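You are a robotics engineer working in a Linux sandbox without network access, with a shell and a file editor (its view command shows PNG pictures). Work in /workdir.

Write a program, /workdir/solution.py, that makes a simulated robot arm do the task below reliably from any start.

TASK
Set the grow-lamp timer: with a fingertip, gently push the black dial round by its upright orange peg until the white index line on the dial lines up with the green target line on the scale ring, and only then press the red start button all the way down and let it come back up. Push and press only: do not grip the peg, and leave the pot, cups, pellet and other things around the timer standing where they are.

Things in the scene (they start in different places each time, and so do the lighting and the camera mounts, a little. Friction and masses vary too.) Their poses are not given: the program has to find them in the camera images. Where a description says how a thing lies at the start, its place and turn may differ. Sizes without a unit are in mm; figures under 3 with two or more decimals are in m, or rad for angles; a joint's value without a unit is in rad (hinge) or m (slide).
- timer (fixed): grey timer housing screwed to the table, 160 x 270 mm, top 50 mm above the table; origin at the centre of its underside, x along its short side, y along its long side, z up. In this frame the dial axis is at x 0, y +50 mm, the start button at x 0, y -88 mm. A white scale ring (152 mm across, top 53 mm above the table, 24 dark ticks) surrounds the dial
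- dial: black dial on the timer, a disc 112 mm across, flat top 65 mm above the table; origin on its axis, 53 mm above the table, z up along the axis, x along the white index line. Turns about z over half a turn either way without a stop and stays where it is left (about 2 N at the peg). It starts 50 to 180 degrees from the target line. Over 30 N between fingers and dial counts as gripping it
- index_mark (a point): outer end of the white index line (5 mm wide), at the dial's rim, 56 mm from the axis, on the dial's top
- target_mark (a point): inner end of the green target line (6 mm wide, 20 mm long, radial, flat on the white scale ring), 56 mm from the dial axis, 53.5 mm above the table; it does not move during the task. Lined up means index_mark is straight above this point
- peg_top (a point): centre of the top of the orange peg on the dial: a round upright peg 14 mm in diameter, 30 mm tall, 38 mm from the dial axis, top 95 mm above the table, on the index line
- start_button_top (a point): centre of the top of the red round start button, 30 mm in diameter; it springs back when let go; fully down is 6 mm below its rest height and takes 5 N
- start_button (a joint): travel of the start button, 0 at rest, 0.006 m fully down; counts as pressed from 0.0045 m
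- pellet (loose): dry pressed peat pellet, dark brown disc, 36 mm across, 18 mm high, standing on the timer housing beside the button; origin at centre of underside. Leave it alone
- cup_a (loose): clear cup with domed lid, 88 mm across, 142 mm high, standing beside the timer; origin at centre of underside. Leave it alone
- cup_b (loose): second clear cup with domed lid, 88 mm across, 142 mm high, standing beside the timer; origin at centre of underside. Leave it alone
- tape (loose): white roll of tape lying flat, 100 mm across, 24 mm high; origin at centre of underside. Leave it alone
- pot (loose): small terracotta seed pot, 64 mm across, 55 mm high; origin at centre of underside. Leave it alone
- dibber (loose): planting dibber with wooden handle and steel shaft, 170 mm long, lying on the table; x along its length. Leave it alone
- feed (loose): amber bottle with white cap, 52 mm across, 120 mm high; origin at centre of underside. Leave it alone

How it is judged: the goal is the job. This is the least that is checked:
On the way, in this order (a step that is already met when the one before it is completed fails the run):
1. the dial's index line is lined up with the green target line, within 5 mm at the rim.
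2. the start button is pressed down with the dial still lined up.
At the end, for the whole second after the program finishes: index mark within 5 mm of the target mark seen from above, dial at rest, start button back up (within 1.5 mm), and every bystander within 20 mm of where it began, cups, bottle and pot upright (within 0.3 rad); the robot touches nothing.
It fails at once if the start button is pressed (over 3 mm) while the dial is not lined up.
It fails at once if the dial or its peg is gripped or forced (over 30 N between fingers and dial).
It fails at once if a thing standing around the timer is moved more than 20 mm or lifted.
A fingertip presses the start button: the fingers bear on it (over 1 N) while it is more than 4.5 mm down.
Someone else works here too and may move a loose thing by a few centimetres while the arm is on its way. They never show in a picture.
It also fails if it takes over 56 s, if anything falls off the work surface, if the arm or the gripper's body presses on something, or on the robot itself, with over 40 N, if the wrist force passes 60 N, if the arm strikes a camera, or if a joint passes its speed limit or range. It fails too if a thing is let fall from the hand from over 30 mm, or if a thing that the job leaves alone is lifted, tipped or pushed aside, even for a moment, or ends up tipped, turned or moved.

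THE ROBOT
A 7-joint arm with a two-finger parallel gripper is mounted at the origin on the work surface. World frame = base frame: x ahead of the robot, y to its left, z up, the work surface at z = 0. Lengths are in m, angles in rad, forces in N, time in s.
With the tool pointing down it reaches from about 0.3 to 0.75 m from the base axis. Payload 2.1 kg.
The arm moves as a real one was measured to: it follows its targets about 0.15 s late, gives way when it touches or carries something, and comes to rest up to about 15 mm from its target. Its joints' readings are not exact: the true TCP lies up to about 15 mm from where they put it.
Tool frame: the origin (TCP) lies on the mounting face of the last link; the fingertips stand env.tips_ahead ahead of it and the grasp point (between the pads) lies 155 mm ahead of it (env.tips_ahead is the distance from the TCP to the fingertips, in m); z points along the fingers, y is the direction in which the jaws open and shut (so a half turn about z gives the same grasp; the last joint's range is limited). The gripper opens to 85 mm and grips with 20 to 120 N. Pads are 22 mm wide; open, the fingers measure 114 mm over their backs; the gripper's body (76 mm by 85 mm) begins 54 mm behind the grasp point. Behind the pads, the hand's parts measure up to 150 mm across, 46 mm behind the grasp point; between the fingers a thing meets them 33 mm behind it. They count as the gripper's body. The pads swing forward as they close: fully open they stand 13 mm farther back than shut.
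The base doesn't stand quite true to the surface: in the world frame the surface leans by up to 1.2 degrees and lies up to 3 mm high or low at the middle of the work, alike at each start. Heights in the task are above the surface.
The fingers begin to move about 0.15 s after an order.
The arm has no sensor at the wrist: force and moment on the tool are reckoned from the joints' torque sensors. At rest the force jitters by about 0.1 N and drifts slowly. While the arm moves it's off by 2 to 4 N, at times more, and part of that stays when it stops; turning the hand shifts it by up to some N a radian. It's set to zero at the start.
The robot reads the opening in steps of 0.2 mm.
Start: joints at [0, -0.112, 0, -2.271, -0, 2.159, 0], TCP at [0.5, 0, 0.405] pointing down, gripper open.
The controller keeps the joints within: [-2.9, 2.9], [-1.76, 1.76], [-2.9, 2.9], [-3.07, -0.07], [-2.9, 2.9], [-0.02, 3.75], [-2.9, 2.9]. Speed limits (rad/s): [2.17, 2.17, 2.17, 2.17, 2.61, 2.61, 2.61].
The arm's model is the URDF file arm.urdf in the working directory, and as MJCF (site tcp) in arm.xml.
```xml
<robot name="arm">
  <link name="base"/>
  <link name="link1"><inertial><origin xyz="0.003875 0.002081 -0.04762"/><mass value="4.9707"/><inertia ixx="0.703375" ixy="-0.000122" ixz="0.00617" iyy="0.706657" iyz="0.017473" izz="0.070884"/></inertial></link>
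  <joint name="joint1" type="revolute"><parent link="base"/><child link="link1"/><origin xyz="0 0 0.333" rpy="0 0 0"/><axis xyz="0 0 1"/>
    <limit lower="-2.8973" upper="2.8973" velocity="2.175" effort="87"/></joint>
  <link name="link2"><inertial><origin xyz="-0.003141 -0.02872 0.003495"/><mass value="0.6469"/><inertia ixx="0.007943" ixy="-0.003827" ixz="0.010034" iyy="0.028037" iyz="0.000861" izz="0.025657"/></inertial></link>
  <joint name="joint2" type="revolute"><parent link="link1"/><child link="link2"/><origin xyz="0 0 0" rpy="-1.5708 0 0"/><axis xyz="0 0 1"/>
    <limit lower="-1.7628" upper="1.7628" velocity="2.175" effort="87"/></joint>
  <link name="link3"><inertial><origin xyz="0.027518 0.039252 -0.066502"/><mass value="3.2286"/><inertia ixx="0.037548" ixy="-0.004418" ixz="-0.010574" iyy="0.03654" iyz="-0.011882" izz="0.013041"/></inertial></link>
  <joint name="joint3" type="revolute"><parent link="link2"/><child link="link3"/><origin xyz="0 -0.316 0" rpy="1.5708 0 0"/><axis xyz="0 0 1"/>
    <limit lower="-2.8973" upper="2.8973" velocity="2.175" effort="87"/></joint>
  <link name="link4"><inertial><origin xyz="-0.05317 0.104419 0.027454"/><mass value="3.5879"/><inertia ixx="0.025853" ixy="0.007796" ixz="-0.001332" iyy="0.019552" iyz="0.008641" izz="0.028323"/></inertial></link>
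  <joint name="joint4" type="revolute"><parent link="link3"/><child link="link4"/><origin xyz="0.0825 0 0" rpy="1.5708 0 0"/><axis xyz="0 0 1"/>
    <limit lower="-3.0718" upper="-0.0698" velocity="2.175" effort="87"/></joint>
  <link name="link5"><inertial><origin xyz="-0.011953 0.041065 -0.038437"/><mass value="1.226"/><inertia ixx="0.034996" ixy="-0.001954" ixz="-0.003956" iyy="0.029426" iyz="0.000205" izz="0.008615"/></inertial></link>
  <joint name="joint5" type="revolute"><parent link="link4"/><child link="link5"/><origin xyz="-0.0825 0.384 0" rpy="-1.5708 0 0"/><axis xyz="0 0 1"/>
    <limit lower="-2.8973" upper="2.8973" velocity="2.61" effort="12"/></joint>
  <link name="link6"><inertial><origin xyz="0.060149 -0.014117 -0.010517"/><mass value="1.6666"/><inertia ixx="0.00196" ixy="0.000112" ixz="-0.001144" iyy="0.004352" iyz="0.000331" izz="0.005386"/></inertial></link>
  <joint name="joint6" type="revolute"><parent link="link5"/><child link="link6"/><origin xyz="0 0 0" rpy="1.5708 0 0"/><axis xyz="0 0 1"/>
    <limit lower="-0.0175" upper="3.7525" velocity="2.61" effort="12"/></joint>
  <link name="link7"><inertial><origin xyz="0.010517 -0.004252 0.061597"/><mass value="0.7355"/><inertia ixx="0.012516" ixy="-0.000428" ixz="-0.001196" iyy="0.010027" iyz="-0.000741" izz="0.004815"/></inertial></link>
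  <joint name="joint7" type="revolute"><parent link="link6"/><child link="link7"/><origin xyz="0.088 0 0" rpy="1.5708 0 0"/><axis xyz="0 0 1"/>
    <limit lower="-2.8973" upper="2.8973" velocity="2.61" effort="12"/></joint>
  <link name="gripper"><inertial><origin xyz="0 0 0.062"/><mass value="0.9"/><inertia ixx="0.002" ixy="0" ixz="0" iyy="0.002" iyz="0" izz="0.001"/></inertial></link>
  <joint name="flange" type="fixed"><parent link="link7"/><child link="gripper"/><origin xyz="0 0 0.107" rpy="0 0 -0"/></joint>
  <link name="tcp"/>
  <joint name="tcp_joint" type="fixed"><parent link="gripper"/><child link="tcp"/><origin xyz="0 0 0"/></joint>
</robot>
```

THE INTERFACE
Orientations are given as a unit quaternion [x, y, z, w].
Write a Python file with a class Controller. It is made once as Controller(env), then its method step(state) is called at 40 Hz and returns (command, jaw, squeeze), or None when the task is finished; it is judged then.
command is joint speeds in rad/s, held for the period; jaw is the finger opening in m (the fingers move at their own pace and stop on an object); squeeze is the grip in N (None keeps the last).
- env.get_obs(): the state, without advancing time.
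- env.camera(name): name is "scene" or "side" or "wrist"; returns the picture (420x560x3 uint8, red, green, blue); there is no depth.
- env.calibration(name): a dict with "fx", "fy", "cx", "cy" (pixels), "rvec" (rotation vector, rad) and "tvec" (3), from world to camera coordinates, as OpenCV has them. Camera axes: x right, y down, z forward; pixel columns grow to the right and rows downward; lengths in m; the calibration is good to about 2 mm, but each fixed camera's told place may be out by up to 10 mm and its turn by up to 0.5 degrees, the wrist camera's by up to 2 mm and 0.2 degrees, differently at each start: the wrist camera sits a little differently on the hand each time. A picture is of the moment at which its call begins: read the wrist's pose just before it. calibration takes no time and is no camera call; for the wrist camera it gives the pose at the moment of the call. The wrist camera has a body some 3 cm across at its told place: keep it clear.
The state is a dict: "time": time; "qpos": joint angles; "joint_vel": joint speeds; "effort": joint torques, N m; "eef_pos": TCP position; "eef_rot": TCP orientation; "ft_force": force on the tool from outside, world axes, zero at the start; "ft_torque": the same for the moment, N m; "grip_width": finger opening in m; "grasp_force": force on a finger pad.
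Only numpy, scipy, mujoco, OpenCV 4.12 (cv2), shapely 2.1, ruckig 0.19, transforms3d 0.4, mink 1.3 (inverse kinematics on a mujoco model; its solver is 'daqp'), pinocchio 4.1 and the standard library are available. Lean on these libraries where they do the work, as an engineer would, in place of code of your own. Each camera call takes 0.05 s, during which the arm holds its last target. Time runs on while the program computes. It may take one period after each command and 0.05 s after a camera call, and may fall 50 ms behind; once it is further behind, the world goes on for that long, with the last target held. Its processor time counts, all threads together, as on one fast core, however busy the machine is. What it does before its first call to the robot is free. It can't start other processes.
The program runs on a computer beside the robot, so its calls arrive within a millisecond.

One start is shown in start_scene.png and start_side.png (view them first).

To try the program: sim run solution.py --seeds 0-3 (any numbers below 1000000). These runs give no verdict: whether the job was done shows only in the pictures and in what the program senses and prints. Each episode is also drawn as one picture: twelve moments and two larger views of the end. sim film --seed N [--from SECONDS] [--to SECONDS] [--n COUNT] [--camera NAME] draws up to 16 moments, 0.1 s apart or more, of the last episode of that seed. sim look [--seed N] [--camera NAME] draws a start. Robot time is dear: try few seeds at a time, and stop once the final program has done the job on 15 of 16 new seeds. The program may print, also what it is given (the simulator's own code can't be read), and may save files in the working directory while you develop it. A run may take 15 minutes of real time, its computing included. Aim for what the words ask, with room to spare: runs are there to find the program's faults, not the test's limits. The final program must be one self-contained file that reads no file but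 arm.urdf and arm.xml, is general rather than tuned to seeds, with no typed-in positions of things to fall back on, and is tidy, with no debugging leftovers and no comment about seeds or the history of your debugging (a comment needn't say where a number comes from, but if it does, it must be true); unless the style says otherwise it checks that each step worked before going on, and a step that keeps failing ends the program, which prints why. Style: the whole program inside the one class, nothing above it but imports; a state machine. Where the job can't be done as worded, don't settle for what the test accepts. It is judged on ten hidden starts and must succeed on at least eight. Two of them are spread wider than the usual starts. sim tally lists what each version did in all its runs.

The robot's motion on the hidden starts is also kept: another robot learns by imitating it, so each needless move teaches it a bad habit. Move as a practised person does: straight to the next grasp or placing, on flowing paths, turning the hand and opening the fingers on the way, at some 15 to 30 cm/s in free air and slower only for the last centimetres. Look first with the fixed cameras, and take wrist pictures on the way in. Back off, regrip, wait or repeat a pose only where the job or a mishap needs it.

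View /workdir/start_scene.png

View /workdir/start_side.png

```bash
cd /workdir; ls -la; cat arm.xml; sim --help; nproc; python -V
```

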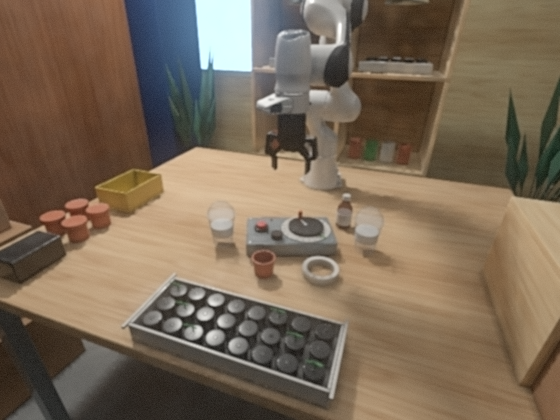

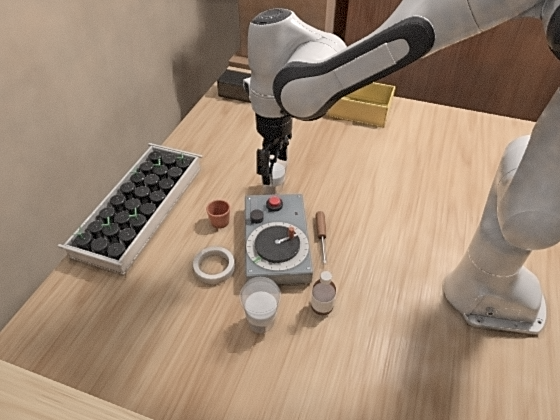

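```text
total 680
drwxr-xr-x  3 agent agent   4096 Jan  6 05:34 .
drwxr-xr-x 23 root  root    4096 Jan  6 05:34 ..
-rw-r--r--  1 agent agent   3558 Jan  1  1970 arm.urdf
-rw-r--r--  1 agent agent   2530 Jan  1  1970 arm.xml
drwxr-xr-x  2 agent agent   4096 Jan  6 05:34 pics
-rw-r--r--  1 agent agent 323391 Jan  1  1970 start_scene.png
-rw-r--r--  1 agent agent 351792 Jan  1  1970 start_side.png
<mujoco model="arm">
  <compiler angle="radian" eulerseq="XYZ"/>
  <worldbody>
    <body name="link1" pos="0 0 0.333" euler="0 0 0">
      <joint name="joint1" axis="0 0 1" range="-2.8973 2.8973" armature="0.135"/>
      <inertial pos="0.003875 0.002081 -0.04762" mass="4.9707" fullinertia="0.703375 0.706657 0.070884 -0.000122 0.00617 0.017473"/>
      <body name="link2" pos="0 0 0" euler="-1.5708 0 0">
        <joint name="joint2" axis="0 0 1" range="-1.7628 1.7628" armature="0.271"/>
        <inertial pos="-0.003141 -0.02872 0.003495" mass="0.6469" fullinertia="0.007943 0.028037 0.025657 -0.003827 0.010034 0.000861"/>
        <body name="link3" pos="0 -0.316 0" euler="1.5708 0 0">
          <joint name="joint3" axis="0 0 1" range="-2.8973 2.8973" armature="0.0984"/>
          <inertial pos="0.027518 0.039252 -0.066502" mass="3.2286" fullinertia="0.037548 0.03654 0.013041 -0.004418 -0.010574 -0.011882"/>
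          <body name="link4" pos="0.0825 0 0" euler="1.5708 0 0">
            <joint name="joint4" axis="0 0 1" range="-3.0718 -0.0698" armature="0.0771"/>
            <inertial pos="-0.05317 0.104419 0.027454" mass="3.5879" fullinertia="0.025853 0.019552 0.028323 0.007796 -0.001332 0.008641"/>
            <body name="link5" pos="-0.0825 0.384 0" euler="-1.5708 0 0">
              <joint name="joint5" axis="0 0 1" range="-2.8973 2.8973" armature="0.0378"/>
              <inertial pos="-0.011953 0.041065 -0.038437" mass="1.226" fullinertia="0.034996 0.029426 0.008615 -0.001954 -0.003956 0.000205"/>
              <body name="link6" pos="0 0 0" euler="1.5708 0 0">
                <joint name="joint6" axis="0 0 1" range="-0.0175 3.7525" armature="0.0402"/>
                <inertial pos="0.060149 -0.014117 -0.010517" mass="1.6666" fullinertia="0.00196 0.004352 0.005386 0.000112 -0.001144 0.000331"/>
                <body name="link7" pos="0.088 0 0" euler="1.5708 0 0">
                  <joint name="joint7" axis="0 0 1" range="-2.8973 2.8973" armature="0.0228"/>
                  <inertial pos="0.010517 -0.004252 0.061597" mass="0.7355" fullinertia="0.012516 0.010027 0.004815 -0.000428 -0.001196 -0.000741"/>
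                  <body name="gripper" pos="0 0 0.107" euler="0 0 -0">
                    <inertial pos="0 0 0.062" mass="0.9" diaginertia="0.002 0.002 0.001"/>
                    <site name="tcp" pos="0 0 0"/>
                  </body>
                </body>
              </body>
            </body>
          </body>
        </body>
      </body>
    </body>
  </worldbody>
</mujoco>usage: sim [-h] {run,look,film,tally} ...

positional arguments:
  {run,look,film,tally}

options:
  -h, --help            show this help message and exit
4
Python 3.13.15
```

```bash
cd /workdir; for c in run look film tally; do sim $c --help; done; ls pics; sim tally; for s in 0 1 2; do sim look --seed $s; done; sim look --seed 0 --camera wrist; ls pics
```

```text
usage: sim run [-h] [--seeds SEEDS] [--film] program

positional arguments:
  program

options:
  -h, --help     show this help message and exit
  --seeds SEEDS
  --film
usage: sim look [-h] [--seed SEED] [--camera CAMERA]

options:
  -h, --help       show this help message and exit
  --seed SEED
  --camera CAMERA
usage: sim film [-h] [--seed SEED] [--from START] [--to STOP] [--n N]
                [--camera CAMERA]

options:
  -h, --help       show this help message and exit
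  --seed SEED
  --from START
  --to STOP
  --n N
  --camera CAMERA
usage: sim tally [-h] [program]

positional arguments:
  program

options:
  -h, --help  show this help message and exit
no runs yet
picture: /workdir/pics/look_1.png
picture: /workdir/pics/look_2.png
picture: /workdir/pics/look_3.png
picture: /workdir/pics/look_4.png
look_1.png
look_2.png
look_3.png
look_4.png
```

View /workdir/pics/look_1.png

View /workdir/pics/look_2.png

View /workdir/pics/look_4.png

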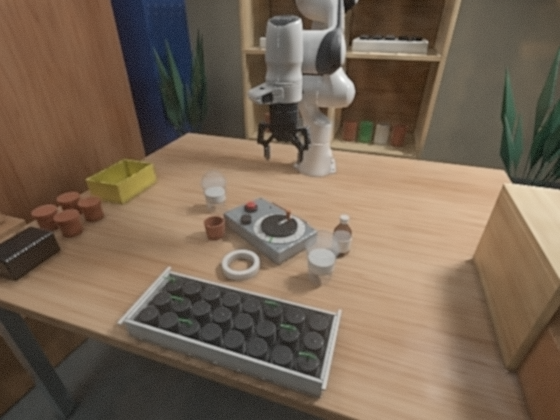

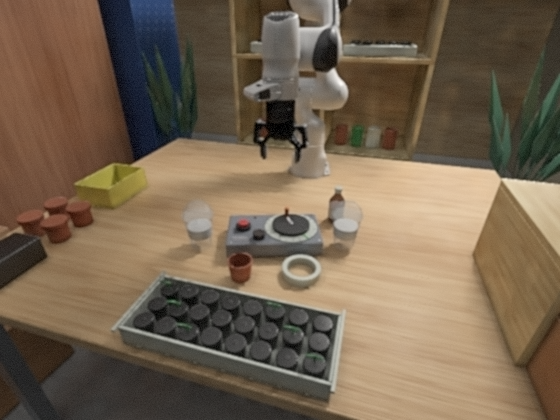

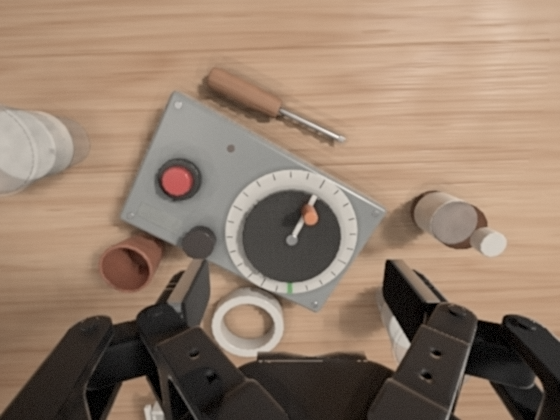

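```bash
mkdir -p /workdir/dev && cd /workdir && cat > dev/probe1.py <<'E'
import numpy as np, cv2, pickle, os, time
class Controller:
    def __init__(s, env):
        s.env=env; s.k=0; s.d={}
        print([a for a in dir(env) if not a.startswith('_')], env.tips_ahead)
    def shot(s,tag,names):
        for n in names:
            st=s.env.get_obs(); c=s.env.calibration(n); im=s.env.camera(n)
            s.d[tag+n]=(st,c,im)
    def step(s,st):
        s.k+=1
        if s.k==1:
            print(st)
            s.shot('a',['wrist','side','scene'])
            for n in ['wrist','side','scene']:
                c=s.d['a'+n][1]; R=cv2.Rodrigues(np.array(c['rvec'],float))[0]
                print(n,c,-R.T@np.array(c['tvec']),R.T.round(3))
        if s.k==50:
            s.shot('b',['wrist','side','scene']); print(st, s.env.tips_ahead)
            n=len([f for f in os.listdir('dev') if f.startswith('p1_')])
            pickle.dump(s.d,open(f'dev/p1_{n}.pkl','wb'))
            return None
        return np.zeros(7),0.0,20
E
sim run dev/probe1.py --seeds 0-1; ls dev pics
```

```text
seed 0: ran (2.83 s)
  peaks (forces smoothed over 0.04 s; joint_speed as a share of its limit): {'wrist_N': 0.08, 'joint_speed': 0.0}
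  printed:
    ['MotionError', 'calibration', 'camera', 'get_obs', 'tips_ahead'] 0.1734
    {'time': 0.0, 'qpos': array([-1.38982012e-05, -1.10709605e-01,  2.62222840e-05, -2.27096064e+00,
           -2.08478058e-07,  2.15922727e+00,  2.59416900e-05]), 'joint_vel': array([-0.00124757, -0.00105421, -0.00090734, -0.00111001,  0.00014901,
            0.00195074,  0.00033072]), 'effort': array([ -0.21839488, -26.27547067,  -0.34823632,  22.60513831,
             0.57685625,   2.49232759,  -0.05366897]), 'eef_pos': array([5.00032595e-01, 6.28007231e-06, 4.04199309e-01]), 'eef_rot': array([ 9.99999869e-01, -6.83190835e-06, -5.11882307e-04,  1.54499625e-06]), 'ft_force': array([0., 0., 0.]), 'ft_torque': array([-0.00186037, -0.00120336, -0.00279829]), 'grasp_force': 0.0, 'grip_width': 0.085462}
    wrist {'fx': 293.91917587786185, 'fy': 293.91917587786185, 'cx': 277.0836722619397, 'cy': 205.91044134095407, 'rvec': array([-2.06451196, -2.06607437, -0.30386061]), 'tvec': array([ 0.00839438, -0.51452758,  0.23454002])} [ 0.42548193 -0.00829065  0.37244398] [[-0.001  0.958  0.287]
     [ 1.     0.001  0.001]
     [ 0.001  0.287 -0.958]]
    side {'fx': 451.96056069221663, 'fy': 451.96056069221663, 'cx': 278.6172446573712, 'cy': 213.68433088686257, 'rvec': array([ 0.5121466 , -2.75558144,  1.13131013]), 'tvec': array([0.4556068 , 0.20192509, 1.06177388])} [0.23025872 0.7272472  0.89095877] [[-0.936 -0.263  0.235]
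     [-0.352  0.664 -0.66 ]
     [ 0.018 -0.7   -0.714]]
    scene {'fx': 320.98442342078965, 'fy': 320.98442342078965, 'cx': 276.15942409519846, 'cy': 210.31523354846706, 'rvec': array([ 1.3534789 ,  1.88770552, -1.04003848]), 'tvec': array([ 0.16268591, -0.1685138 ,  1.42864796])} [1.29598163 0.23980463 0.59901915] [[-0.31   0.491 -0.814]
     [ 0.95   0.178 -0.255]
     [ 0.02  -0.853 -0.522]]
    {'time': 1.375, 'qpos': array([ 1.64184000e-05, -1.10725866e-01, -1.09155656e-05, -2.27096119e+00,
           -1.11219206e-06,  2.15924980e+00,  2.26868108e-06]), 'joint_vel': array([-4.70744360e-04, -7.68484389e-04, -6.02729934e-05, -3.66581766e-04,
            3.98354260e-04,  5.71226178e-04, -5.52614594e-04]), 'effort': array([ -0.11343278, -26.28864821,  -0.25872096,  22.57882147,
             0.61639812,   2.46702933,  -0.0666371 ]), 'eef_pos': array([5.00033712e-01, 2.65447627e-06, 4.04209172e-01]), 'eef_rot': array([ 9.99999879e-01,  1.95969934e-06, -4.92758112e-04, -1.38743778e-07]), 'ft_force': array([ 0.22706895, -0.20866635, -0.0371467 ]), 'ft_torque': array([-0.02880682, -0.01712433, -0.01033076]), 'grasp_force': 0.0, 'grip_width': 0.0} 0.1734
seed 1: ran (2.83 s)
  peaks (forces smoothed over 0.04 s; joint_speed as a share of its limit): {'wrist_N': 0.08, 'joint_speed': 0.0}
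  printed:
    ['MotionError', 'calibration', 'camera', 'get_obs', 'tips_ahead'] 0.1734
    {'time': 0.0, 'qpos': array([ 2.68073034e-06, -1.10694412e-01,  3.10149083e-06, -2.27097714e+00,
            4.47486636e-06,  2.15927112e+00, -6.82777897e-06]), 'joint_vel': array([-1.05396446e-03, -5.62520767e-04,  1.61860868e-03,  3.53418146e-05,
            3.15202682e-04,  9.45778317e-04,  7.10021807e-04]), 'effort': array([ -0.21765306, -26.26995086,  -0.34558275,  22.61170902,
             0.58177323,   2.49444758,  -0.0537554 ]), 'eef_pos': array([5.00034214e-01, 3.08588690e-06, 4.04188091e-01]), 'eef_rot': array([ 9.99999872e-01,  5.05249675e-06, -5.05804383e-04, -1.68940300e-06]), 'ft_force': array([0., 0., 0.]), 'ft_torque': array([ 0.00276138, -0.00631792,  0.00186922]), 'grasp_force': 0.0, 'grip_width': 0.085462}
    wrist {'fx': 293.91917587786185, 'fy': 293.91917587786185, 'cx': 277.0836722619397, 'cy': 205.91044134095407, 'rvec': array([-2.06451196, -2.06607437, -0.30386061]), 'tvec': array([ 0.00839635, -0.51452724,  0.23453951])} [ 0.42548175 -0.00829262  0.37244338] [[-0.001  0.958  0.287]
     [ 1.     0.001  0.001]
     [ 0.001  0.287 -0.958]]
    side {'fx': 451.96056069221663, 'fy': 451.96056069221663, 'cx': 278.6172446573712, 'cy': 213.68433088686257, 'rvec': array([ 0.44473631, -2.7587976 ,  1.11726925]), 'tvec': array([0.4645569 , 0.17695221, 1.08429793])} [0.23001003 0.74104272 0.90596814] [[-0.948 -0.221  0.23 ]
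     [-0.319  0.682 -0.658]
     [-0.011 -0.697 -0.717]]
    scene {'fx': 320.98442342078965, 'fy': 320.98442342078965, 'cx': 276.15942409519846, 'cy': 210.31523354846706, 'rvec': array([ 1.36812858,  1.84298763, -1.04204156]), 'tvec': array([ 0.14169344, -0.17645813,  1.41342034])} [1.30029898 0.21989182 0.55663427] [[-0.279  0.479 -0.832]
     [ 0.96   0.156 -0.232]
     [ 0.018 -0.864 -0.504]]
    {'time': 1.375, 'qpos': array([-6.70633810e-06, -1.10715219e-01,  8.01736177e-06, -2.27098984e+00,
           -2.28834647e-06,  2.15926809e+00,  5.96694843e-07]), 'joint_vel': array([ 8.87361591e-04, -6.16057629e-05, -1.14954498e-03,  1.67072013e-03,
           -1.08861234e-04,  3.14541786e-05, -3.40681579e-04]), 'effort': array([ -0.28496943, -26.21743594,  -0.41669457,  22.58715589,
             0.56770974,   2.48545658,  -0.0443919 ]), 'eef_pos': array([5.00029209e-01, 6.02184146e-07, 4.04192477e-01]), 'eef_rot': array([ 9.99999873e-01,  9.67996205e-07, -5.03266537e-04,  1.39477551e-06]), 'ft_force': array([-0.1218062 ,  0.17695336,  0.08535667]), 'ft_torque': array([ 0.00475963, -0.00547965,  0.0069643 ]), 'grasp_force': 0.0, 'grip_width': 0.0} 0.1734
seed 0 drawn, picture: /workdir/pics/film_2_0.png
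seed 1 drawn, picture: /workdir/pics/film_2_1.png
2 run
dev:
p1_0.pkl
p1_1.pkl
probe1.py

pics:
film_2_0.png
film_2_1.png
look_1.png
look_2.png
look_3.png
look_4.png
```

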